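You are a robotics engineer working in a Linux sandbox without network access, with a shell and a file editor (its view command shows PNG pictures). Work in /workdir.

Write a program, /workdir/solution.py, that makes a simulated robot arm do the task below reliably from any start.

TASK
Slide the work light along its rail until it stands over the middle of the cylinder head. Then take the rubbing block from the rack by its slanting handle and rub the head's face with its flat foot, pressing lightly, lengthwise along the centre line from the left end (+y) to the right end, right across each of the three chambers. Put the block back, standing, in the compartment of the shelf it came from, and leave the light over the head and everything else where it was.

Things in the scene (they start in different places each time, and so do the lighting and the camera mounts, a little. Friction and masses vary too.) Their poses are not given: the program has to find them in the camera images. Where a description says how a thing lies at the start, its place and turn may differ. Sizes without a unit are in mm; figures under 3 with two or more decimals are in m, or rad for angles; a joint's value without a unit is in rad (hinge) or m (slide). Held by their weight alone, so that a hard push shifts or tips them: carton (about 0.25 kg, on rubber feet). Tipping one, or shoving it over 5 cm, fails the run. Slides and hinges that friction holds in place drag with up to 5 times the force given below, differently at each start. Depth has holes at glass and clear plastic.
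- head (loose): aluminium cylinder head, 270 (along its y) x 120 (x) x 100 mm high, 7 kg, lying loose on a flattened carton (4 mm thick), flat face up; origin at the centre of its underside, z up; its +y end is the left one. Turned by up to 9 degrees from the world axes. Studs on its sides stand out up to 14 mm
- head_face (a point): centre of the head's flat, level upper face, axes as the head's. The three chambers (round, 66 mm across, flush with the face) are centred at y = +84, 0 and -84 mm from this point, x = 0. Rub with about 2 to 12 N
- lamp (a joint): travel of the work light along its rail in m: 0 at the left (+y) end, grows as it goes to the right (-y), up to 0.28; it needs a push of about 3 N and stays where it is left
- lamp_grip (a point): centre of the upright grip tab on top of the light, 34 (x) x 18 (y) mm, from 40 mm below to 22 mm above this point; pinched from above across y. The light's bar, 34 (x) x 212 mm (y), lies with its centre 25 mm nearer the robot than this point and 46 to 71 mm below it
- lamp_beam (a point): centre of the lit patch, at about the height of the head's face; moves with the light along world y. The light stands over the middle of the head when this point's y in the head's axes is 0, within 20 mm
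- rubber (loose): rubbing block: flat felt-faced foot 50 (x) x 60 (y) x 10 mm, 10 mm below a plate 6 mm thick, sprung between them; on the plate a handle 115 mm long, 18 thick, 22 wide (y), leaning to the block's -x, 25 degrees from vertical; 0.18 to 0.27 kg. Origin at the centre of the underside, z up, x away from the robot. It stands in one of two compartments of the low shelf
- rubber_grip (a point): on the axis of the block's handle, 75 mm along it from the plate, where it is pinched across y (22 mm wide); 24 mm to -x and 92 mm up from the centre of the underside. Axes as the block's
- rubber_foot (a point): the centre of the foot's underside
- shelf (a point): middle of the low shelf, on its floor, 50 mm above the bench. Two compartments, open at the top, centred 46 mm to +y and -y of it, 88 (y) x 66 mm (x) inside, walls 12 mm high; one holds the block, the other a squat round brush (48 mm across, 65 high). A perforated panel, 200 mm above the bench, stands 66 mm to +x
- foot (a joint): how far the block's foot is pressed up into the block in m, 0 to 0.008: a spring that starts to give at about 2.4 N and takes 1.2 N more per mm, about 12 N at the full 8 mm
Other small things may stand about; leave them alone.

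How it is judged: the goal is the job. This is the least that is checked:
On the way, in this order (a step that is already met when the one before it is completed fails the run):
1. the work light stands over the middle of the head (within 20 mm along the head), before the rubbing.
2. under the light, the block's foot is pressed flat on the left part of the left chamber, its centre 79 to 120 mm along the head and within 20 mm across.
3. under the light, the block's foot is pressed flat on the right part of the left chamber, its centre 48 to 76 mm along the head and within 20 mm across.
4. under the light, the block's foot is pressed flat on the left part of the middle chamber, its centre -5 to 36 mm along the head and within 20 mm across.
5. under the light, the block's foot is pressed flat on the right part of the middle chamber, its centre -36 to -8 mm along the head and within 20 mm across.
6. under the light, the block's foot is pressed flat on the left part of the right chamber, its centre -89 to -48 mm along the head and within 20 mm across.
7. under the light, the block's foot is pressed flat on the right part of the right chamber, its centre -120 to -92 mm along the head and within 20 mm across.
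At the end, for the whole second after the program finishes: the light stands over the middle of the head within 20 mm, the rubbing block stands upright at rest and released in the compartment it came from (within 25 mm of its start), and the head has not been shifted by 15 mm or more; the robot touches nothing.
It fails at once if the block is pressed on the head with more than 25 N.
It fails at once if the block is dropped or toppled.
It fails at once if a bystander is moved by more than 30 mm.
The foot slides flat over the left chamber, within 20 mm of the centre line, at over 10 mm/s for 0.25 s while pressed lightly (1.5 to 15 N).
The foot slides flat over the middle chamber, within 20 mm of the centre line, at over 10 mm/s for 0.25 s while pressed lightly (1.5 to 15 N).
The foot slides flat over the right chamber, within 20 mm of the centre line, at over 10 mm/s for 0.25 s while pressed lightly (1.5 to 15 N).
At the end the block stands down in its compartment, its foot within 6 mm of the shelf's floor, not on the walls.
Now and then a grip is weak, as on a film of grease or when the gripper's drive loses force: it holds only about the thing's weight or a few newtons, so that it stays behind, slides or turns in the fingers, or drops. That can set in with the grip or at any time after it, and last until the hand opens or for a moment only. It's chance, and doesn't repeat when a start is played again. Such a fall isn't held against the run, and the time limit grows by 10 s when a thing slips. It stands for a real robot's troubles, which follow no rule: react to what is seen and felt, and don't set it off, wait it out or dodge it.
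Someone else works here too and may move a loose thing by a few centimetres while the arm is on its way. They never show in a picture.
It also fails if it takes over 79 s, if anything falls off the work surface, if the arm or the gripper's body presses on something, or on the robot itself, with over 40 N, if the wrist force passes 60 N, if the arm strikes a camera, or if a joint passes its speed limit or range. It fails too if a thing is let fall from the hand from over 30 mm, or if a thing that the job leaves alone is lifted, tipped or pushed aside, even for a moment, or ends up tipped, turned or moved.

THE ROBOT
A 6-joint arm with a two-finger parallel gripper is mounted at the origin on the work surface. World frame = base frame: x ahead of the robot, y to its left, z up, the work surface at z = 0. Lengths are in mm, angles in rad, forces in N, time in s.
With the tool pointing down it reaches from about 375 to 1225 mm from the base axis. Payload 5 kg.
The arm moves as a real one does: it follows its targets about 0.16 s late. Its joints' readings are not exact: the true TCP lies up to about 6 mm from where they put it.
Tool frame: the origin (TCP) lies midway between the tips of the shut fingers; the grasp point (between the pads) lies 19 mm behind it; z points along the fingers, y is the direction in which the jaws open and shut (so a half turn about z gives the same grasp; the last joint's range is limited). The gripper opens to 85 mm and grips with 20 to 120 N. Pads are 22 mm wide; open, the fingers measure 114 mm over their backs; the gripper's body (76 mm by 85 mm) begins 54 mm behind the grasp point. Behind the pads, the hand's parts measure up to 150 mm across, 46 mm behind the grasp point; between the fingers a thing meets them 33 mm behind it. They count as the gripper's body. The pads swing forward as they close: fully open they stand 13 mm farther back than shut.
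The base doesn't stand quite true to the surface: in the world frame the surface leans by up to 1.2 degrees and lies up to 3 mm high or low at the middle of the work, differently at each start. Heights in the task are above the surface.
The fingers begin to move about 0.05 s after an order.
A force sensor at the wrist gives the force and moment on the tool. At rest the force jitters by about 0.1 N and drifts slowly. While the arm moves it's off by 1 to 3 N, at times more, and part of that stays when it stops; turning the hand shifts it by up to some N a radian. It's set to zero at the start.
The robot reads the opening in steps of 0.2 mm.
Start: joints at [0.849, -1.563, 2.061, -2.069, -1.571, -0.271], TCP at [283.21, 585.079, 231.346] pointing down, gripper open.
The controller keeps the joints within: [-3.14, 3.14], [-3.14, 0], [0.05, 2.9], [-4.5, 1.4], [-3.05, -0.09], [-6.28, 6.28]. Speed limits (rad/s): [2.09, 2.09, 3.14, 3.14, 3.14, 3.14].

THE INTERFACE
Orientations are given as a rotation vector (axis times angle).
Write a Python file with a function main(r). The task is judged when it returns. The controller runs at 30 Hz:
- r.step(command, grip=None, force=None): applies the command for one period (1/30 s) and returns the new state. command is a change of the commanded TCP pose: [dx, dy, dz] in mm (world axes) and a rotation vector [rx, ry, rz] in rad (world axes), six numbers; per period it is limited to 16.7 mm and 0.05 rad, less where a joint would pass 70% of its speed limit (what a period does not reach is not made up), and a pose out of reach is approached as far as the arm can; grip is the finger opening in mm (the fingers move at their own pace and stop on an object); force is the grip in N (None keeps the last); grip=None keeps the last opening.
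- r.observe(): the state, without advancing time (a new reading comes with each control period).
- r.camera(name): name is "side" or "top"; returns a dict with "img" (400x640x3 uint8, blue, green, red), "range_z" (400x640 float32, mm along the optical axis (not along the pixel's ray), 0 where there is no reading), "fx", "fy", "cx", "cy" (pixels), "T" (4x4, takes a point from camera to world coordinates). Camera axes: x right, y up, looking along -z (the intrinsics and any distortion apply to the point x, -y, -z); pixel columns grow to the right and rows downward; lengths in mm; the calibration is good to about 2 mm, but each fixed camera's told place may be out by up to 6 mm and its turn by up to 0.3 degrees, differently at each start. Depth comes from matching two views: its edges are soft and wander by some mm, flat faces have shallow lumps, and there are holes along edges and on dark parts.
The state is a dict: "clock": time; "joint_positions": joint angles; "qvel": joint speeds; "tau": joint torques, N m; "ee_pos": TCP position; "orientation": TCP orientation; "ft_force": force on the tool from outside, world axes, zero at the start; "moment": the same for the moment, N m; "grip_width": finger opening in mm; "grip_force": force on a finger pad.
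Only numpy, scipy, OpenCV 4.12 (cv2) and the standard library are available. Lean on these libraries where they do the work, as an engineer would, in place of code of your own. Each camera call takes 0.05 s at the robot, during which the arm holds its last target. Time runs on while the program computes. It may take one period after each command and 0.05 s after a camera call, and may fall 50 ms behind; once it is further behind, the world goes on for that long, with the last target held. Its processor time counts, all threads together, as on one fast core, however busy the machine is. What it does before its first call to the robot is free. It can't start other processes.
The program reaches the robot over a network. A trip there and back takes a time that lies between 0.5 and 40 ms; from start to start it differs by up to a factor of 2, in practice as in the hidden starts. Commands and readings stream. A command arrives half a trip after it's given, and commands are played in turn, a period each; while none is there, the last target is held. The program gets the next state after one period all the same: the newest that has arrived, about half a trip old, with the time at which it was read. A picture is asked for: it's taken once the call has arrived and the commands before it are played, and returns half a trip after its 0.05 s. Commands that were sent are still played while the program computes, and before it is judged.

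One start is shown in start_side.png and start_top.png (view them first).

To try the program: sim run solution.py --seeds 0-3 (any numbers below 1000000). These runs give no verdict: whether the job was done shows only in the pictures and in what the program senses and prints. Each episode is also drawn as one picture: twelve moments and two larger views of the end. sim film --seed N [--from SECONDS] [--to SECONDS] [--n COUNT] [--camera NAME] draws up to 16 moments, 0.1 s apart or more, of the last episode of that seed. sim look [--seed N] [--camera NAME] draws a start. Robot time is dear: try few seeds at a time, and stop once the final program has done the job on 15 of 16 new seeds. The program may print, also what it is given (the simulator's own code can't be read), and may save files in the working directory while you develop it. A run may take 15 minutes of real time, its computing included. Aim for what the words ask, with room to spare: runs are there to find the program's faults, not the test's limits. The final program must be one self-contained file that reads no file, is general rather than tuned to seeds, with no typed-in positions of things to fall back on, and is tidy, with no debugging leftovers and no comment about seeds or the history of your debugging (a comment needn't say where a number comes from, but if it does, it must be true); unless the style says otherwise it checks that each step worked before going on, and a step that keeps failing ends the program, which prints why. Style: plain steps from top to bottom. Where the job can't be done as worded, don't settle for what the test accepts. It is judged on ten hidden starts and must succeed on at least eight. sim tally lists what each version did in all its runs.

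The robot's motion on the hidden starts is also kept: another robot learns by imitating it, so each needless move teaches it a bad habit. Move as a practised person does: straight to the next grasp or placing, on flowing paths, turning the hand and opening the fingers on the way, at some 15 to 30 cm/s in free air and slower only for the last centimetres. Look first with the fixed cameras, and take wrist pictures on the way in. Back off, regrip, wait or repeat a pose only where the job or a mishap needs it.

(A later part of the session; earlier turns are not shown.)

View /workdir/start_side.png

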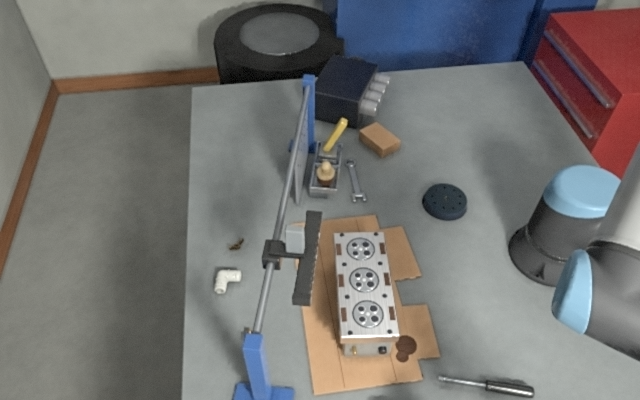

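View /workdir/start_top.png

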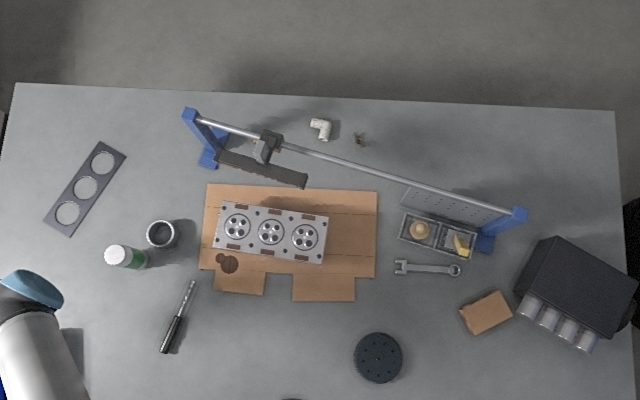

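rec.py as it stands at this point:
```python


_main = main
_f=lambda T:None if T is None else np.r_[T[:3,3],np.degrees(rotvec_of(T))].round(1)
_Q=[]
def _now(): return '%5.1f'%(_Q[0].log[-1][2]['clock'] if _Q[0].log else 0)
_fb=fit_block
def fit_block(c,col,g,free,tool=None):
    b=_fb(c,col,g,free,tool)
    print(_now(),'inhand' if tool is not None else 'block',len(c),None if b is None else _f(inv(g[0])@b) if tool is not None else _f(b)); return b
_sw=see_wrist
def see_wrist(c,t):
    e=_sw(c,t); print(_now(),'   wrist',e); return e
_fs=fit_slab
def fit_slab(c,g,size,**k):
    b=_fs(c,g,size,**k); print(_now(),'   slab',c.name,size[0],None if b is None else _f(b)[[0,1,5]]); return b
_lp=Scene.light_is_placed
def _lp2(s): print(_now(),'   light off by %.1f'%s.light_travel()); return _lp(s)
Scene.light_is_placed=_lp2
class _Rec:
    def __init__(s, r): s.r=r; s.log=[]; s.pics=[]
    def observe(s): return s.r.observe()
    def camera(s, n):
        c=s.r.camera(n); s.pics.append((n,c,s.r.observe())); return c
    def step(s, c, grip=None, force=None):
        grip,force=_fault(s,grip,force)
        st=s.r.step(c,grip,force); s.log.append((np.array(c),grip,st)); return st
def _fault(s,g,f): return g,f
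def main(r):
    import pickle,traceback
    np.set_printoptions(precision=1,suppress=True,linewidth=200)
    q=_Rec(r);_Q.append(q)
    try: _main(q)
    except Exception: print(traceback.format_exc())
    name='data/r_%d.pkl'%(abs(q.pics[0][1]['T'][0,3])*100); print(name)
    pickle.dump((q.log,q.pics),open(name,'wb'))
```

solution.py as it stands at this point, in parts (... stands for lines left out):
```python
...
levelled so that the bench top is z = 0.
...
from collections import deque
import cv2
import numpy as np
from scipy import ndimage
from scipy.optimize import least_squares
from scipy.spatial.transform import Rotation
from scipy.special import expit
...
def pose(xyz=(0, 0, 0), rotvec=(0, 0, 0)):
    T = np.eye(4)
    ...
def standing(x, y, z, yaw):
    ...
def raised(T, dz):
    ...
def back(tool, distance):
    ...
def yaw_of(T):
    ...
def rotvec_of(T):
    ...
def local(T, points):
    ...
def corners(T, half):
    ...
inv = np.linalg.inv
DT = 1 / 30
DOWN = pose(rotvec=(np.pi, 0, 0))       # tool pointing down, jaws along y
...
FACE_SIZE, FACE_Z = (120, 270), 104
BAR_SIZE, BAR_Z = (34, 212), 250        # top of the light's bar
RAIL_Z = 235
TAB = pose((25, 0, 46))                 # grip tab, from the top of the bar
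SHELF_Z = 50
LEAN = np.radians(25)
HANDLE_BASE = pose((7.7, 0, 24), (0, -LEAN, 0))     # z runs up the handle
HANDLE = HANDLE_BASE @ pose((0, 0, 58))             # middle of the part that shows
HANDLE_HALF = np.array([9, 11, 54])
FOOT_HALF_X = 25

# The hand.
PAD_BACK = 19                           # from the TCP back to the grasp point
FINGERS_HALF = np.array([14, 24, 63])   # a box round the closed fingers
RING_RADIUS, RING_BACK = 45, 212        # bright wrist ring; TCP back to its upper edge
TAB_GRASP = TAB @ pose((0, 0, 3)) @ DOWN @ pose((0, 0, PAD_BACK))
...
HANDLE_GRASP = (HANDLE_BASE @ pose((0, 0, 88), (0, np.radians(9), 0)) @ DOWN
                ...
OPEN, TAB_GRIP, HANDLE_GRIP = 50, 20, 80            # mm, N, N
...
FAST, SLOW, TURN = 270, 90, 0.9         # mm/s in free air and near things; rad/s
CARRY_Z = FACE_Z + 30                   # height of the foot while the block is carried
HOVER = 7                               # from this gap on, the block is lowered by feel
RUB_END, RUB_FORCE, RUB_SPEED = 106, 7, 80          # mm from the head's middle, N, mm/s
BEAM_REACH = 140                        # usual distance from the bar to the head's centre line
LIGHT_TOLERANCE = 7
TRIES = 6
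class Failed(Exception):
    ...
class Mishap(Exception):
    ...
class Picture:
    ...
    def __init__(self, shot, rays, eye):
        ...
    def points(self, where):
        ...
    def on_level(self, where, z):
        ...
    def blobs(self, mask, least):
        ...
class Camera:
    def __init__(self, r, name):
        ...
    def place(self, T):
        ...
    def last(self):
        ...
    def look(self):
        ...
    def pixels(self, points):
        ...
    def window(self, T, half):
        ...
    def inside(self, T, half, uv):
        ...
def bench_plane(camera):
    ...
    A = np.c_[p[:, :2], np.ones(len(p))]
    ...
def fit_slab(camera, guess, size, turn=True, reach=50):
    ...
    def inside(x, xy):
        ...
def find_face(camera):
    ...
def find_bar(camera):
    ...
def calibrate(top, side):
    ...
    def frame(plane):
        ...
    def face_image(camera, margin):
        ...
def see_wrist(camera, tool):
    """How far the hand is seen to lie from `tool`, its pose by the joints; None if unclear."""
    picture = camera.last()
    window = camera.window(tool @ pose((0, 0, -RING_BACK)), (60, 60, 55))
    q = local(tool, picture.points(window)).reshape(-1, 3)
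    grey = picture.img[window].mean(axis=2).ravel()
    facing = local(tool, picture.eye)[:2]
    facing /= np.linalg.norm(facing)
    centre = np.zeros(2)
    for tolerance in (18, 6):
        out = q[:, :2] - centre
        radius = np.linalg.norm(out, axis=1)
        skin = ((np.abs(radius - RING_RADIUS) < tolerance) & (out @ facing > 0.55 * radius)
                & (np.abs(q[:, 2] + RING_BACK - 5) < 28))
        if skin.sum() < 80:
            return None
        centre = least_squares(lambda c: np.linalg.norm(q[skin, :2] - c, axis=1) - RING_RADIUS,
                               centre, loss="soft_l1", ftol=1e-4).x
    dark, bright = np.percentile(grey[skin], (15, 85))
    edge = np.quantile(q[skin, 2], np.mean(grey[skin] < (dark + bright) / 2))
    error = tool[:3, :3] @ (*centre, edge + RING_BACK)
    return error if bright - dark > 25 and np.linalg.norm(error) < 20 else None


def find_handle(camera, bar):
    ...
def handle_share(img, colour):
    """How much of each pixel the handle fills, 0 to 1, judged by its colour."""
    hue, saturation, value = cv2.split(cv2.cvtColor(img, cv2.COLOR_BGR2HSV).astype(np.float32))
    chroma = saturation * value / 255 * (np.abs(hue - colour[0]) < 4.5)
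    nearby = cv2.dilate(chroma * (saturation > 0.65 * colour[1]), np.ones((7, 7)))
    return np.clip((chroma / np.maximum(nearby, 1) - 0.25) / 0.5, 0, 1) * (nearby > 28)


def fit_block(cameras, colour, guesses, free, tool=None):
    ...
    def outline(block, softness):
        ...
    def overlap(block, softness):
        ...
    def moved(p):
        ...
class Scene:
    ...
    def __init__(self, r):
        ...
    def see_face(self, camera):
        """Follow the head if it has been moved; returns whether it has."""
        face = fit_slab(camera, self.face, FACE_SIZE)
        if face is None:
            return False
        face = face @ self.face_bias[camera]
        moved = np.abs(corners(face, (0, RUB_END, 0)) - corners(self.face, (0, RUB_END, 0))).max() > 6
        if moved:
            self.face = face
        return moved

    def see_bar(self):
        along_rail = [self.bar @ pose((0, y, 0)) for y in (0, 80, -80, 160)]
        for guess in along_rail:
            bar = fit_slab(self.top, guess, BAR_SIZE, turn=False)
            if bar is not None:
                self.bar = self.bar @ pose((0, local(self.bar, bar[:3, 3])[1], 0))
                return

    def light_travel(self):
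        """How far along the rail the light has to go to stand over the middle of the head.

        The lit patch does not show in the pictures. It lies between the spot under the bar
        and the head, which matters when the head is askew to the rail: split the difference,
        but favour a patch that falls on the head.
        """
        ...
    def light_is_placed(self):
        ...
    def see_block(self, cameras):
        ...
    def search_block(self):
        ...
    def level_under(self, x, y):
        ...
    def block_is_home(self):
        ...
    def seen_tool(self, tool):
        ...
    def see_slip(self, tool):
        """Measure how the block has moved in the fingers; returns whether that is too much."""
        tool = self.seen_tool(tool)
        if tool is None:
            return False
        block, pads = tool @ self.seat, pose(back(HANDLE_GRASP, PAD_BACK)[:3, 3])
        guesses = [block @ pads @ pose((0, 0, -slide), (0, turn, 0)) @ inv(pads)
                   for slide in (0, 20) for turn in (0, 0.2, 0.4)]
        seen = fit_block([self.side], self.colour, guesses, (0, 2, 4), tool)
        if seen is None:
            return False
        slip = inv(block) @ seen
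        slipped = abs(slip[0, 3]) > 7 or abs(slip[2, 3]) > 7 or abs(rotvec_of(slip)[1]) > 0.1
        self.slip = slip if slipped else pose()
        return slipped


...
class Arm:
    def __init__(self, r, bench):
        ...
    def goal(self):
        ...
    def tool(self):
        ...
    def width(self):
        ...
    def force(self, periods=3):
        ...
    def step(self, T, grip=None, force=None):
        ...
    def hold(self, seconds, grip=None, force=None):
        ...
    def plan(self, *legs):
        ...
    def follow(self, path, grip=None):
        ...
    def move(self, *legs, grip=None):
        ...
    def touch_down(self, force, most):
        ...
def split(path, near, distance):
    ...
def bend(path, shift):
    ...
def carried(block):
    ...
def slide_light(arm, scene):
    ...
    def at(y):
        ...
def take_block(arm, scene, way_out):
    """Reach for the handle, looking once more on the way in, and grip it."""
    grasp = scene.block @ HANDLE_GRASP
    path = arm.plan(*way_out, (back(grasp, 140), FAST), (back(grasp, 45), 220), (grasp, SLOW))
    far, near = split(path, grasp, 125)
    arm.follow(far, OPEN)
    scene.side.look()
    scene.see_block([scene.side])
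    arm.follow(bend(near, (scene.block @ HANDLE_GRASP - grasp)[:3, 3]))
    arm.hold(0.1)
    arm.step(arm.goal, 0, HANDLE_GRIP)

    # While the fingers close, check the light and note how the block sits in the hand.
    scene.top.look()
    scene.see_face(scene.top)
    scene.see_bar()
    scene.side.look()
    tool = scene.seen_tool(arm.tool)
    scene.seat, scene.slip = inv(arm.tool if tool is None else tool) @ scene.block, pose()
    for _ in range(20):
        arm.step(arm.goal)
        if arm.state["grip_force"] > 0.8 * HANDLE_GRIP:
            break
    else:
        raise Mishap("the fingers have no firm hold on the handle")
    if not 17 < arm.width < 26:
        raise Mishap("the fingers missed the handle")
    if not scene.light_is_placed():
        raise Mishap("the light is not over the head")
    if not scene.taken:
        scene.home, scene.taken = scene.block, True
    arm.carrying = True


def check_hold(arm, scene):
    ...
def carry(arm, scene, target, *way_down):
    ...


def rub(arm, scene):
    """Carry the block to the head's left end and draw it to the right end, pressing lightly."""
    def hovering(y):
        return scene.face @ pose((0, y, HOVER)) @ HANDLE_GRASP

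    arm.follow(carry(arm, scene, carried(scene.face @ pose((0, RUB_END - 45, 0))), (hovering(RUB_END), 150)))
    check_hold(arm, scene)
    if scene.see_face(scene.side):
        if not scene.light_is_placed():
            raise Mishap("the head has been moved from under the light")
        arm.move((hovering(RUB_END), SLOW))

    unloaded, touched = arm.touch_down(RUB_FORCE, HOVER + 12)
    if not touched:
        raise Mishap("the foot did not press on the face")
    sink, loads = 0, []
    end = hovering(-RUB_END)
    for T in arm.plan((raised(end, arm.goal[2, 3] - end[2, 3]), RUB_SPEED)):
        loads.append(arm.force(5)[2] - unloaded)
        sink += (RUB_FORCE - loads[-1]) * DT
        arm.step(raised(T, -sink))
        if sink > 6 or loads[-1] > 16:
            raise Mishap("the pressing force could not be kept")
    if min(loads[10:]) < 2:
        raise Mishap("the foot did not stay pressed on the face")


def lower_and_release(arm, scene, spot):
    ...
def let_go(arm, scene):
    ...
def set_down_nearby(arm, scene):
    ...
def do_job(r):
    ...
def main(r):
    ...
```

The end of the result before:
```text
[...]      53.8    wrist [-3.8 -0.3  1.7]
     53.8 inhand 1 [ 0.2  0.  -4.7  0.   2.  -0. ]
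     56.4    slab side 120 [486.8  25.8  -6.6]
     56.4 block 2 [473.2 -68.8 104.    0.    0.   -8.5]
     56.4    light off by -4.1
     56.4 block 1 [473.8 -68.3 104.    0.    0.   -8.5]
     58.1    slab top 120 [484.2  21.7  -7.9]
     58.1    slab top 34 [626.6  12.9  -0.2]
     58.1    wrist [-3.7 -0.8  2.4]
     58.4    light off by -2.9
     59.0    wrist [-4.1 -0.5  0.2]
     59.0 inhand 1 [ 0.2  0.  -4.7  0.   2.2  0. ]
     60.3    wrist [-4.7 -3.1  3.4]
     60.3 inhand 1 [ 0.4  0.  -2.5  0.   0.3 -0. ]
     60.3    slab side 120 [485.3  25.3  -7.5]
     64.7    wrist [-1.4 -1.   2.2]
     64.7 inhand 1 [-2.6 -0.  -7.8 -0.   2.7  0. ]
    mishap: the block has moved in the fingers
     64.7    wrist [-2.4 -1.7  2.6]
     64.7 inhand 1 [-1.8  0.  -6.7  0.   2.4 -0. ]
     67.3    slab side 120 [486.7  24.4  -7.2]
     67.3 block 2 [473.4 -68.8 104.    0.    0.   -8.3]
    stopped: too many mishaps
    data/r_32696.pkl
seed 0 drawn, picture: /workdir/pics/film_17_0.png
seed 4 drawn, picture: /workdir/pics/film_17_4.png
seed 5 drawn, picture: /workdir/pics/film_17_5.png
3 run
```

```bash
cd /workdir; cat > t3.py <<'E'
from solution import *
import pickle,sys
np.set_printoptions(precision=1,suppress=True,linewidth=200)
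f=lambda T:None if T is None else np.r_[T[:3,3],np.degrees(rotvec_of(T))].round(1)
log,pics=pickle.load(open(sys.argv[1],'rb'))
class R:
    k=0
    def camera(s,n): s.k+=1; assert pics[s.k-1][0]==n; return pics[s.k-1][1]
sc=Scene(R());row=[];row2=[]
for n,c,st in pics[2:]:
    if n!='side' or st['grip_width']>30: continue
    sc.side.shot=c;tool=sc.seen_tool(inv(sc.bench)@pose(st['ee_pos'],st['orientation']))
    b=tool@inv(HANDLE_GRASP);u,v=sc.side.pixels(corners(b@HANDLE,HANDLE_HALF));u0,v0=int(u.mean())-25,int(v.mean())-22
    im=c['img'][v0:v0+60,u0:u0+50]
    for x,rw in((im,row),(np.dstack([handle_share(im,sc.colour)*255]*3).astype('u1'),row2)):
        x=cv2.resize(x,None,fx=8,fy=8,interpolation=0)
        for T,h,col in((b@HANDLE,HANDLE_HALF,(0,0,255)),(back(tool,60),FINGERS_HALF,(255,0,0)),(b@pose((0,0,26)),(25,30,0),(0,255,0))):
            u,v=sc.side.pixels(corners(T,h));cv2.polylines(x,[cv2.convexHull((np.c_[u-u0+.5,v-v0+.5]*8).astype('i'))],True,col)
        rw.append(x)
cv2.imwrite('a.png',np.vstack([np.hstack(row),np.hstack(row2)]))
E
python3 t3.py data/r_33319.pkl; ls -la data
```

View /workdir/a.png

```text
total 390108
drwxr-xr-x 2 agent agent     4096 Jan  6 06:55 .
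drwxr-xr-x 4 agent agent     4096 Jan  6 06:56 ..
-rw-r--r-- 1 agent agent 43196105 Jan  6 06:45 e_323.pkl
-rw-r--r-- 1 agent agent 64712484 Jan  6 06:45 f_338.pkl
-rw-r--r-- 1 agent agent 16474780 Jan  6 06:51 r_31470.pkl
-rw-r--r-- 1 agent agent 16480030 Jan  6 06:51 r_32329.pkl
-rw-r--r-- 1 agent agent 67108864 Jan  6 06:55 r_32696.pkl
-rw-r--r-- 1 agent agent 21853347 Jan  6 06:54 r_33319.pkl
-rw-r--r-- 1 agent agent 67108864 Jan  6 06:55 r_33448.pkl
-rw-r--r-- 1 agent agent 16467213 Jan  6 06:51 r_33845.pkl
-rw-r--r-- 1 agent agent 10754680 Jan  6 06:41 s0.pkl
-rw-r--r-- 1 agent agent 10754680 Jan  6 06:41 s1.pkl
-rw-r--r-- 1 agent agent 10754680 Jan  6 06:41 s2.pkl
-rw-r--r-- 1 agent agent 10754680 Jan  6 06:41 s3.pkl
-rw-r--r-- 1 agent agent 10754680 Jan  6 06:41 s4.pkl
-rw-r--r-- 1 agent agent 10754680 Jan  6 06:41 s5.pkl
-rw-r--r-- 1 agent agent 10754680 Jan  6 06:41 s6.pkl
-rw-r--r-- 1 agent agent 10754680 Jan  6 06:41 s7.pkl
```

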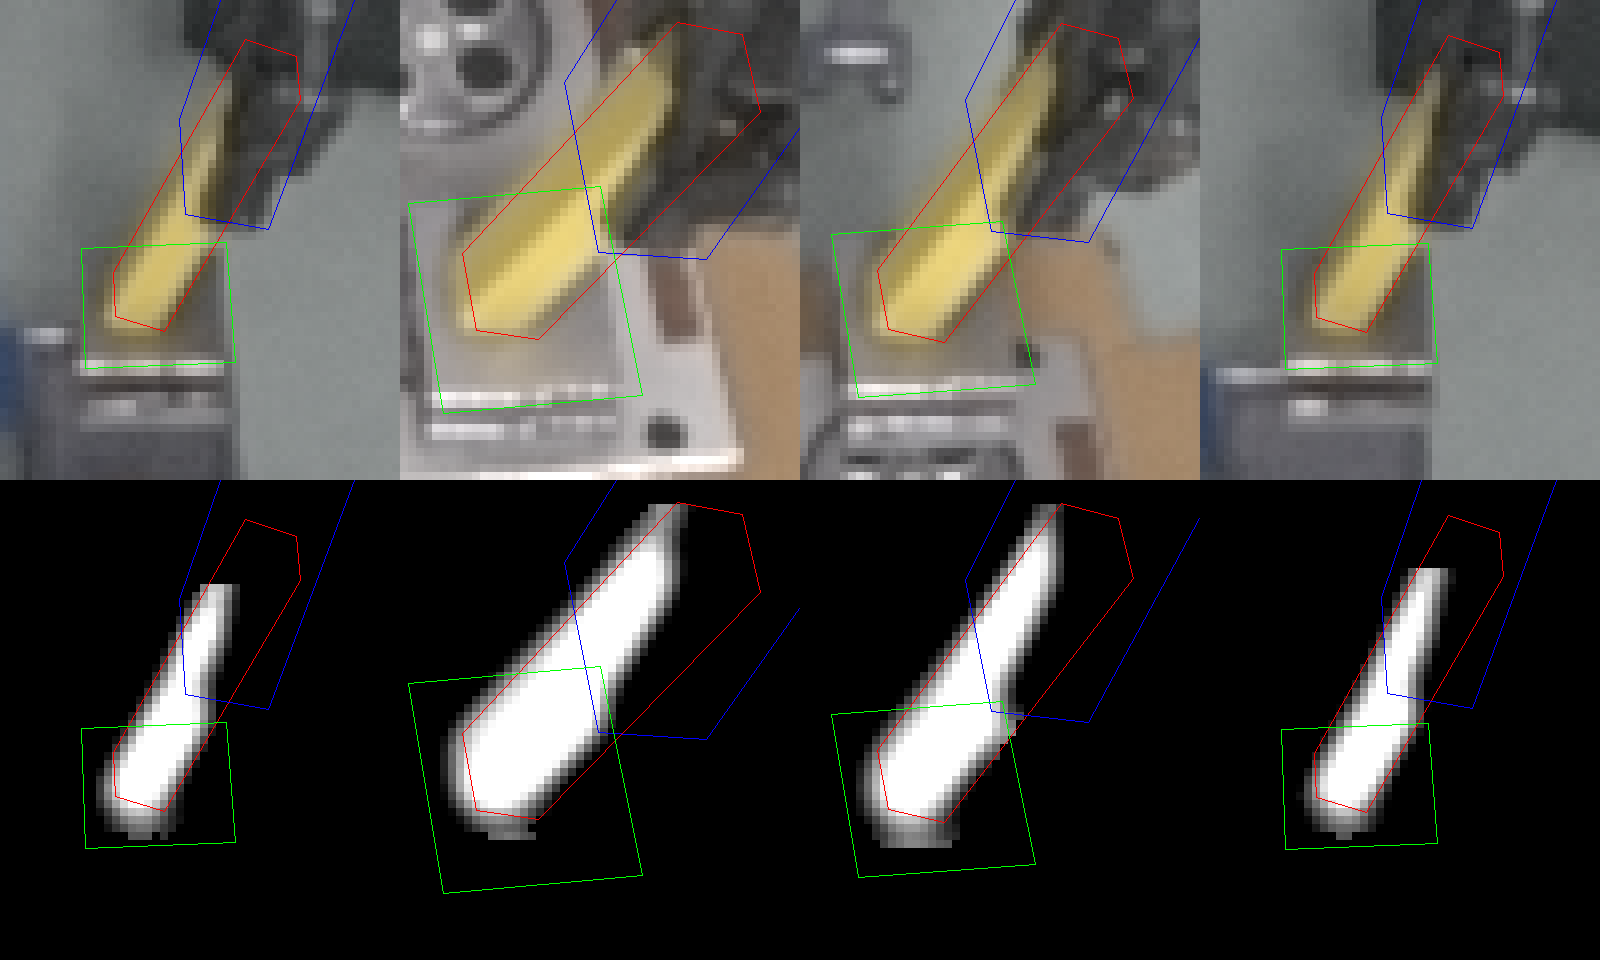

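```bash
cd /workdir; rm data/r_32696.pkl data/r_33448.pkl data/f_338.pkl; python3 - <<'E'
s=open('solution.py').read()
s=s.replace("pose((0, 0, 58))             # middle","pose((0, 0, 56))             # middle").replace("[9, 11, 54]","[9, 11, 56]")
s=s.replace("- 0.25) / 0.5, 0, 1) * (nearby","- 0.35) / 0.35, 0, 1) * (nearby")
s=s.replace('''        centre = least_squares(lambda c: np.linalg.norm(q[skin, :2] - c, axis=1) - RING_RADIUS,
''','''        ring = q[skin & (q[:, 2] > -RING_BACK - 10), :2]
        centre = least_squares(lambda c: np.linalg.norm(ring - c, axis=1) - RING_RADIUS,
''').replace("(np.abs(q[:, 2] + RING_BACK - 5) < 28))","(np.abs(q[:, 2] + RING_BACK - 8) < 30))")
open('solution.py','w').write(s)
E
cat > t4.py <<'E'
from solution import *
import solution,pickle,sys,glob
np.set_printoptions(precision=1,suppress=True,linewidth=200)
f=lambda T:None if T is None else np.r_[T[:3,3],np.degrees(rotvec_of(T))].round(1)
for fn in sorted(glob.glob('data/r_*.pkl')):
  log,pics=pickle.load(open(fn,'rb'))
  class R:
    k=0
    def camera(s,n): s.k+=1; return pics[s.k-1][1]
  sc=Scene(R());print(fn,f(sc.block),'side-only',f(inv(sc.block)@fit_block([sc.side],sc.colour,[sc.block],(0,1)))[:2],'3d',f(inv(sc.block)@fit_block(sc.cameras,sc.colour,[sc.block],(0,1,2)))[:3])
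  for n,c,st in pics[2:]:
    if n!='side': continue
    sc.side.shot=c;t0=inv(sc.bench)@pose(st['ee_pos'],st['orientation']);tool=sc.seen_tool(t0)
    if tool is None: print('  no ring');continue
    b=tool@inv(HANDLE_GRASP)
    print('  %.1f'%st['clock'],'v %.2f'%abs(st['qvel']).max(),'ring',(tool-t0)[:3,3],f(inv(b)@fit_block([sc.side],sc.colour,[b],(0,2,4),tool))[[0,2,4]] if st['grip_width']<30 else '')
E
python3 t4.py
```

```text
data/r_31470.pkl [ 618.9 -310.1   50.     0.     0.     0. ] side-only [0.1 2.6] 3d [ 0.8 -2.2 -5.3]
  3.2 v 0.02 ring [-1.   1.7  7.7] 
  7.3 v 0.42 ring [-4.9  6.3 11.4] 
  8.5 v 0.01 ring [-3.1  3.3  8.6] 
  12.1 v 0.03 ring [-3.2 -0.   6.3] [ 3.1  2.9 -2.5]
  20.0 v 0.01 ring [-3.2  2.4  6.2] 
data/r_32329.pkl [ 566.  -396.1   50.     0.     0.    -9. ] side-only [0.5 1.2] 3d [ 0.4 -1.  -2.2]
  3.6 v 0.01 ring [5.9 4.5 5.5] 
  7.6 v 0.40 ring [ 5.4  9.3 11.3] 
  8.8 v 0.00 ring [5.9 2.8 4.6] 
  12.5 v 0.02 ring [1.4 3.7 6.1] [ 4.1  4.9 -2.7]
  20.4 v 0.01 ring [5.  5.5 5.7] 
data/r_33319.pkl [ 574.5 -352.2   50.     0.     0.    -6.4] side-only [ 1.  -1.3] 3d [-0.2  0.4  1.2]
  3.3 v 0.02 ring [-2.8 -0.2  4.4] 
  7.2 v 0.30 ring [0.7 5.5 6.4] 
  8.5 v 0.00 ring [-2.1 -2.9  3.3] 
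  9.3 v 0.37 ring [ 0.1 -2.4 -3.6] [-0.1 -2.2  1.3]
  11.8 v 0.07 ring [-6.5 -3.2  4.7] [ 2.7  4.2 -2.2]
  16.1 v 0.07 ring [-5.1 -2.4  1.4] [ 1.7  0.3 -0.8]
  17.8 v 0.31 ring [-4.4 -1.  10.2] [-2.4 -0.6  1.7]
  20.3 v 0.04 ring [-1.9 -3.5  2.1] 
data/r_33845.pkl [ 612.4 -233.9   50.     0.     0.    -0.4] side-only [-0.4 -2. ] 3d [-0.4  1.   2.5]
  3.2 v 0.02 ring [ -2.1   4.  -10.3] 
  7.4 v 0.45 ring [-3.1  3.5 -1.2] 
  8.6 v 0.00 ring [-6.2  2.6 -5.2] 
  11.8 v 0.03 ring [-4.4  2.  -1.8] [ 1.5 -1.5 -2.1]
  19.7 v 0.01 ring [-2.5  1.3 -6. ]
```

```bash
cd /workdir; python3 - <<'E'
s=open('solution.py').read()
def rep(a,b):
    global s
    assert s.count(a)==1,a
    s=s.replace(a,b)
rep("abs(slip[0, 3]) > 7 or abs(slip[2, 3]) > 7 or abs(rotvec_of(slip)[1]) > 0.1","abs(slip[0, 3]) > 9 or abs(slip[2, 3]) > 11 or abs(rotvec_of(slip)[1]) > 0.11")
rep("(0, RUB_END, 0))).max() > 6","(0, RUB_END, 0))).max() > 10")
rep('''    def see_bar(self):
        along_rail = [self.bar @ pose((0, y, 0)) for y in (0, 80, -80, 160)]
        for guess in along_rail:
            bar = fit_slab(self.top, guess, BAR_SIZE, turn=False)
            if bar is not None:
                self.bar = self.bar @ pose((0, local(self.bar, bar[:3, 3])[1], 0))
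                return
''','''    def see_bar(self):
        """Follow the light if it is not where the hand should have left it."""
        for y in (0, 80, -80, 160):
            bar = fit_slab(self.top, self.bar @ pose((0, y, 0)), BAR_SIZE, turn=False)
            if bar is not None:
                off = local(self.bar, bar[:3, 3])[1]
                if abs(off) > 10:
                    self.bar = self.bar @ pose((0, off, 0))
                return
''')
rep('''pose()
    for _ in range(20):''','''pose()
    scene.seat[1, 3] = 0        # the jaws centre the handle
    for _ in range(20):''')
rep('''    arm.follow(carry(arm, scene, carried(scene.face @ pose((0, RUB_END - 45, 0))), (hovering(RUB_END), 150)))
''','''    way_in = max(RUB_END - 45, local(scene.face, scene.block[:3, 3])[1])
    arm.follow(carry(arm, scene, carried(scene.face @ pose((0, way_in, 0))), (hovering(RUB_END), 150)))
''')
open('solution.py','w').write(s)
s=open('rec.py').read()
rep("s.pics.append((n,c,s.r.observe()))","s.pics.append((n,dict(c,range_z=(c['range_z']*10).clip(0,65000).astype('u2')),s.r.observe()))")
rep("(q.log,q.pics)","(q.log,q.pics[:45])")
rep("print(_now(),'   wrist',e); ","")
rep("print(_now(),'   slab',c.name,size[0],None if b is None else _f(b)[[0,1,5]]); ","(b is None or abs(b-g)[:2,3].max()>5) and print(_now(),'   slab',c.name,size[0],_f(g)[[0,1,5]],None if b is None else _f(b)[[0,1,5]]); ")
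rep("None if b is None else _f(inv(g[0])@b) if","None if b is None else _f(inv(g[0])@b)[[0,2,4]] if")
rep("print(_now(),'   light off by %.1f'%s.light_travel());","print(_now(),'   light off by %.1f'%s.light_travel(),'face',_f(s.face)[[0,1,5]],'bar',_f(s.bar)[[0,1,5]]);")
open('rec.py','w').write(s)
E
rm data/r_*; cat solution.py rec.py > dev.py; sim run dev.py --seeds 5-12 | grep -v drawn
```

```text
seed 5: ran (21.55 s, 0.12 s of it while the program computed)
  peaks (forces smoothed over 0.04 s; joint_speed as a share of its limit): {'wrist_N': 12.01, 'joint_speed': 0.29}
  printed:
      0.0 block 2 [ 631.1 -308.5   50.     0.     0.    -0.2]
      0.0    light off by -171.2 face [484.7  19.8  -7.4] bar [627.8 181.3  -0.2]
      7.3 block 1 [ 631.6 -308.9   50.     0.     0.    -0.2]
      8.8    light off by -0.0 face [484.7  19.8  -7.4] bar [627.1  10.1  -0.2]
      9.5 inhand 1 [ 0.6 -2.9  3.1]
     11.7 inhand 1 [ 0.6 -1.8  0. ]
     11.7    slab side 120 [484.7  19.8  -7.4] [484.7  25.3  -8.1]
     16.1 inhand 1 [-1.2 -5.7  2. ]
     17.6 inhand 1 [-0.8 -0.5  3.1]
     20.0 block 2 [ 630.9 -309.6   50.     0.     0.    -0.2]
    done
    data/r_32696.pkl
seed 6: ran (27.19 s, 0.16 s of it while the program computed)
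  peaks (forces smoothed over 0.04 s; joint_speed as a share of its limit): {'wrist_N': 11.14, 'joint_speed': 0.3}
  printed:
      0.0 block 2 [ 579.7 -404.5   50.     0.     0.    -6.9]
      0.0    light off by -53.7 face [482.6  13.5  -1.9] bar [634.2  55.9  -6.9]
      7.2 block 1 [ 578.8 -403.6   50.     0.     0.    -6.9]
      8.8    light off by 0.0 face [482.6  13.5  -1.9] bar [627.7   2.6  -6.9]
      9.4 inhand 1 [-4.2 -2.5  2.3]
     11.9 inhand 1 [-2.7 13.2 -2.6]
    mishap: the block has moved in the fingers
     11.9 inhand 1 [-3.1 13.8 -2.8]
     13.9 block 2 [483.1 102.6 104.    0.    0.   -1.3]
     13.9    light off by 0.0 face [482.6  13.5  -1.9] bar [627.7   2.6  -6.9]
     13.9 block 1 [482.2 101.4 104.    0.    0.   -1.3]
     15.9    light off by 0.0 face [482.6  13.5  -1.9] bar [627.7   2.6  -6.9]
     16.5 inhand 1 [ 1.5  0.6 -1. ]
     17.1 inhand 1 [ 1.   3.3 -2.4]
     21.4 inhand 1 [ 0.6 -3.9  1.2]
     23.2 inhand 1 [-4.6 -7.1  2.7]
     25.6 block 2 [ 581.2 -404.1   50.     0.     0.    -6.9]
    done
    data/r_37242.pkl
seed 7: ran (21.37 s, 0.12 s of it while the program computed)
  peaks (forces smoothed over 0.04 s; joint_speed as a share of its limit): {'wrist_N': 6.45, 'joint_speed': 0.27}
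  printed:
      0.0    slab side 120 [528.3   3.7  -4.7] [528.8   9.8  -5.6]
      0.0 block 2 [ 635.3 -330.1   50.     0.     0.     0.7]
      0.0    light off by -156.5 face [528.3   3.7  -4.7] bar [625.  158.7   0.7]
      3.2    slab side 120 [528.3   3.7  -4.7] [530.1   8.9  -4. ]
      7.3 block 1 [ 635.3 -329.4   50.     0.     0.     0.7]
      8.8    light off by -0.0 face [528.3   3.7  -4.7] bar [627.    2.2   0.7]
      9.4 inhand 1 [-4.2 -4.3  3. ]
     11.6 inhand 1 [-0.6  1.9 -1. ]
     11.6    slab side 120 [528.3   3.7  -4.7] [526.7   8.8  -4.9]
     15.9 inhand 1 [-3.5 -0.9  1.5]
     17.4 inhand 1 [ 0.1 -3.   1.6]
     19.9    slab side 120 [528.3   3.7  -4.7] [527.8   9.4  -3.9]
     19.9 block 2 [ 634.7 -330.    50.     0.     0.     0.7]
    done
    data/r_30110.pkl
seed 8: ran (21.12 s, 0.12 s of it while the program computed)
  peaks (forces smoothed over 0.04 s; joint_speed as a share of its limit): {'wrist_N': 6.28, 'joint_speed': 0.25}
  printed:
      0.0 block 2 [ 623.4 -332.4   50.     0.     0.    -1.4]
      0.0    light off by -181.0 face [529.2 -27.8   4.3] bar [630.2 153.5  -1.4]
      7.3 block 1 [ 624.2 -330.2   50.     0.     0.    -1.4]
      8.8    light off by 0.0 face [529.2 -27.8   4.3] bar [625.9 -27.5  -1.4]
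      9.5 inhand 1 [-1.7 -4.5  1.3]
     11.5 inhand 1 [ 0.   3.7 -2.8]
     15.9 inhand 1 [-2.5 -3.4  0.4]
     17.1 inhand 1 [ 1.1 -5.4  1.2]
     19.6 block 2 [ 622.6 -330.6   50.     0.     0.    -1.4]
    done
    data/r_35765.pkl
seed 9: ran (21.87 s, 0.07 s of it while the program computed)
  peaks (forces smoothed over 0.04 s; joint_speed as a share of its limit): {'wrist_N': 9.19, 'joint_speed': 0.29}
  printed:
      0.0    slab side 120 [537.1 -36.5  -7.8] [542.9 -32.5  -7.2]
      0.0 block 2 [ 552.8 -403.6   50.     0.     0.   -10.9]
      0.0    light off by -153.2 face [537.1 -36.5  -7.8] bar [638.6 100.2 -10.9]
      7.6 block 1 [ 553.6 -403.9   50.     0.     0.   -10.9]
      9.1    light off by -0.0 face [537.1 -36.5  -7.8] bar [609.7 -50.2 -10.9]
      9.7 inhand 1 [-1.  -0.6  2.2]
     12.0 inhand 1 [ 2.7  4.8 -0.5]
     16.4 inhand 1 [-2.3 -1.2  1.3]
     17.9 inhand 1 [-1.   0.6  2. ]
     20.4 block 2 [ 553.9 -401.    50.     0.     0.   -10.9]
    done
    data/r_34474.pkl
seed 10: ran (21.46 s, 0.12 s of it while the program computed)
  peaks (forces smoothed over 0.04 s; joint_speed as a share of its limit): {'wrist_N': 10.11, 'joint_speed': 0.29}
  printed:
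      0.0 block 2 [ 612.4 -339.3   50.     0.     0.     1.3]
      0.0    light off by -79.8 face [532.5  45.4  -6.3] bar [599.9 126.9   1.3]
      7.0 block 1 [ 613.2 -338.2   50.     0.     0.     1.3]
      8.3    slab top 34 [601.7  47.1   1.3] [598.7  52.3   1.3]
      8.5    light off by 0.0 face [532.5  45.4  -6.3] bar [601.7  47.1   1.3]
      9.1 inhand 1 [-1.5 -4.4  1. ]
     11.5 inhand 1 [-0.6  2.6 -2. ]
     15.9 inhand 1 [-1.  -0.8 -0.4]
     17.5 inhand 1 [-0.7 -1.8  0.3]
     20.0 block 2 [ 612.3 -336.2   50.     0.     0.     1.3]
    done
    data/r_37147.pkl
seed 11: ran (21.28 s, 0.07 s of it while the program computed)
  peaks (forces smoothed over 0.04 s; joint_speed as a share of its limit): {'wrist_N': 13.24, 'joint_speed': 0.34}
  printed:
      0.0 block 2 [ 591.6 -294.2   50.     0.     0.    -4.2]
      0.0    light off by -28.9 face [457.5 109.   -7.9] bar [617.8 120.4  -4.2]
      6.7 block 1 [ 592.3 -292.4   50.     0.     0.    -4.2]
      8.2    light off by 0.0 face [457.5 109.   -7.9] bar [615.7  91.6  -4.2]
      8.8 inhand 1 [-3.7 -1.9  2.4]
     11.3 inhand 1 [-1.2  1.7 -1.3]
     15.6 inhand 1 [-1.6 -0.4 -0.2]
     17.4 inhand 1 [-5.6 -5.7  3.9]
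     19.8 block 2 [ 591.5 -292.7   50.     0.     0.    -4.2]
    done
    data/r_31315.pkl
seed 12: ran (21.07 s, 0.07 s of it while the program computed)
  peaks (forces smoothed over 0.04 s; joint_speed as a share of its limit): {'wrist_N': 13.51, 'joint_speed': 0.35}
  printed:
      0.0    slab side 120 [429.6  45.3  -5.8] [428.7  51.2  -6.4]
      0.0 block 2 [ 568.7 -298.9   50.     0.     0.   -10.4]
      0.0    light off by -57.3 face [429.6  45.3  -5.8] bar [631.2  76.6 -10.4]
      3.4    slab side 120 [429.6  45.3  -5.8] [428.8  51.8  -6.1]
      6.8 block 1 [ 569.9 -297.8   50.     0.     0.   -10.4]
      8.4    light off by 0.0 face [429.6  45.3  -5.8] bar [620.9  20.2 -10.4]
      9.0 inhand 1 [-1.9 -1.6  3.3]
     11.2 inhand 1 [-1.  -1.8 -0.6]
     11.2    slab side 120 [429.6  45.3  -5.8] [428.   51.7  -6.4]
     15.6 inhand 1 [-3.3 -2.6  1.8]
     17.1 inhand 1 [-1.   6.2  2.5]
     19.6    slab side 120 [429.6  45.3  -5.8] [428.4  51.   -6. ]
     19.6 block 2 [ 569.  -298.4   50.     0.     0.   -10.4]
    done
    data/r_31885.pkl
8 run
```

```bash
cd /workdir; for t in t3.py t4.py; do sed -i "s/^\( *\)log,pics=\(.*\)$/\1log,pics=\2;[c.update(range_z=c['range_z'].astype('f')\/10) for _,c,_ in pics]/" $t; done; python3 t3.py data/r_37242.pkl; python3 t4.py
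```

View /workdir/a.png

```text
data/r_30110.pkl [ 635.3 -330.1   50.     0.     0.     0.7] side-only [0.2 1.1] 3d [ 0.6 -1.6 -3.5]
  3.3 v 0.02 ring [-2.1  2.7  5.3] 
  7.3 v 0.30 ring [0.7 9.8 7.1] 
  8.7 v 0.00 ring [-1.9 -0.   3.2] 
  9.5 v 0.34 ring [ 3.1 -0.2 -3.6] [-4.9 -3.   3. ]
  11.7 v 0.07 ring [-5.3 -1.1  5. ] [-0.9  2.9 -1. ]
  16.0 v 0.06 ring [-2.1 -0.9  1.1] [-3.9  0.4  1.5]
  17.4 v 0.29 ring [-7.   0.8  9. ] [-0.7  0.2  1.7]
  20.0 v 0.04 ring [-2.7  1.2  2.8] 
data/r_31315.pkl [ 591.6 -294.2   50.     0.     0.    -4.2] side-only [0.4 1.7] 3d [ 0.6 -1.1 -3.1]
  3.4 v 0.02 ring [-2.   0.6  5.7] 
  6.7 v 0.33 ring [2.8 9.4 8.6] 
  8.1 v 0.00 ring [-4.2  1.8  5.4] 
  8.9 v 0.37 ring [ 1.3 -0.3 -6.5] [-1.2 -1.4  2.2]
  11.4 v 0.06 ring [-5.  -1.9  7.6] [ 0.7  2.  -1.2]
  15.7 v 0.06 ring [-4.4  0.   4.1] [ 0.8 -0.3 -0.1]
  17.5 v 0.32 ring [-4.1 -1.1  9.6] [-4.2 -2.5  3.5]
  20.0 v 0.04 ring [-1.   0.2  5.1] 
data/r_31885.pkl [ 568.7 -298.9   50.     0.     0.   -10.4] side-only [0.9 0.9] 3d [ 0.3 -0.4 -1.1]
  3.5 v 0.02 ring [-0.4  5.2 -1.4] 
  6.9 v 0.36 ring [ 6.4 14.1  4.5] 
  8.3 v 0.00 ring [-0.1  4.4  4.3] 
  9.1 v 0.39 ring [ 3.6  3.  -4.7] [-2.4 -7.1  3.3]
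  11.3 v 0.08 ring [-3.  -0.   7.1] [-1.3 -7.6 -0.4]
  15.7 v 0.06 ring [0.4 3.1 5.1] [-3.6 -8.7  1.8]
  17.2 v 0.35 ring [-4.8  5.4  5.3] [-0.7 -1.1  2.1]
  19.8 v 0.04 ring [0.4 6.8 1.3] 
data/r_32696.pkl [ 631.1 -308.5   50.     0.     0.    -0.2] side-only [ 0.2 -0.7] 3d [ 0.  -0.1 -0.3]
  3.2 v 0.01 ring [-0.9  1.2  1.6] 
  7.4 v 0.32 ring [-0.6  9.1  8.1] 
  8.7 v 0.00 ring [-3.   0.7  2.4] 
  9.5 v 0.35 ring [-1.9  1.5 -5.1] [ 3.  -4.1  3.1]
  11.8 v 0.08 ring [-5.5 -2.1  5.8] [ 2.9 -2.9  0. ]
  16.1 v 0.07 ring [-3.4 -1.3  3.2] [ 1.  -7.1  2.2]
  17.6 v 0.28 ring [-8.6  1.2  8.4] [ 1.4 -1.4  3.1]
  20.2 v 0.04 ring [-2.3 -2.6  1.3] 
data/r_34474.pkl [ 552.8 -403.6   50.     0.     0.   -10.9] side-only [ 0.9 -0.1] 3d [-0.1  0.2  0.4]
  3.5 v 0.02 ring [5.2 4.5 3.7] 
  7.7 v 0.30 ring [ 8.1 14.1  6.5] 
  9.0 v 0.00 ring [3.2 6.7 3.6] 
  9.8 v 0.36 ring [ 7.   4.7 -5.7] [ 1.4 -0.5  2.2]
  12.1 v 0.06 ring [-2.5  3.   3.1] [ 5.   4.8 -0.5]
  16.5 v 0.06 ring [3.9 3.4 2.6] [-0.1 -1.4  1.3]
  18.0 v 0.31 ring [-0.   8.1 10.7] [1.4 1.  2. ]
  20.6 v 0.04 ring [3.3 6.1 1.4] 
data/r_35765.pkl [ 623.4 -332.4   50.     0.     0.    -1.4] side-only [0.8 2.1] 3d [ 0.7 -2.1 -4.8]
  3.3 v 0.01 ring [-0.9 -2.1  5.8] 
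  7.4 v 0.33 ring [ 1.6  8.8 11.2] 
  8.7 v 0.00 ring [-3.3 -4.7  4.1] 
  9.5 v 0.35 ring [-1.6 -5.1 -2. ] [ 2.3 -4.5  1.2]
  11.6 v 0.06 ring [-3.3 -5.4  3.8] [ 3.7  5.5 -3.3]
  15.9 v 0.06 ring [-3.1 -5.   4.4] [ 1.1 -3.2  0.4]
  17.2 v 0.30 ring [-10.3  -6.1   8.2] [ 3.9 -1.7  0.8]
  19.8 v 0.04 ring [-4.4 -3.   5.7] 
data/r_37147.pkl [ 612.4 -339.3   50.     0.     0.     1.3] side-only [0.7 0.9] 3d [ 0.3 -1.1 -2.4]
  3.3 v 0.02 ring [0.3 2.5 5.4] 
  7.1 v 0.28 ring [ 1.6 11.8  7.2] 
  8.4 v 0.00 ring [-3.3  1.9  1.6] 
  9.2 v 0.35 ring [ 0.8  2.8 -4.7] [ 2.2 -0.7  1. ]
  11.6 v 0.07 ring [-4.8  0.4  2.7] [ 3.   6.5 -2. ]
  16.0 v 0.07 ring [-3.2  2.7  1.8] [ 2.2  2.7 -0.2]
  17.6 v 0.29 ring [-5.9  3.3  7.7] [2.3 2.8 0.3]
  20.1 v 0.04 ring [0.2 2.9 2.6] 
data/r_37242.pkl [ 579.7 -404.5   50.     0.     0.    -6.9] side-only [-0.6  0.2] 3d [ 0.3 -0.8 -1.7]
  3.6 v 0.01 ring [-3.6  3.5 -1. ] 
  7.3 v 0.28 ring [ 1.5 15.   7.1] 
  8.7 v 0.00 ring [-6.1  2.8  5.1] 
  9.5 v 0.33 ring [-0.9  2.9 -3.7] [-1.9 -8.5  2.3]
  12.0 v 0.07 ring [-3.9 -0.1 -6.1] [-0.5  7.2 -2.6]
  12.1 v 0.03 ring [-3.5  1.  -7.7] [-0.8  7.9 -2.8]
  14.0 v 0.04 ring [-1.2  2.1 -6.9] 
  14.1 v 0.02 ring [-1.5  2.3 -6. ] 
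  15.8 v 0.01 ring [-4.   1.7 -5.9] 
  16.6 v 0.06 ring [-4.4  3.1 -6.3] [ 2.1  5.6 -1.1]
  17.2 v 0.05 ring [-3.4  1.7 -6. ] [ 1.4  8.2 -2.4]
  21.5 v 0.06 ring [-5.1  2.8 -3.8] [1.1 0.6 1.2]
  23.2 v 0.27 ring [-3.4  3.1  4. ] [-4.2 -2.3  2.7]
  25.8 v 0.03 ring [-2.5  1.8  3.9]
```

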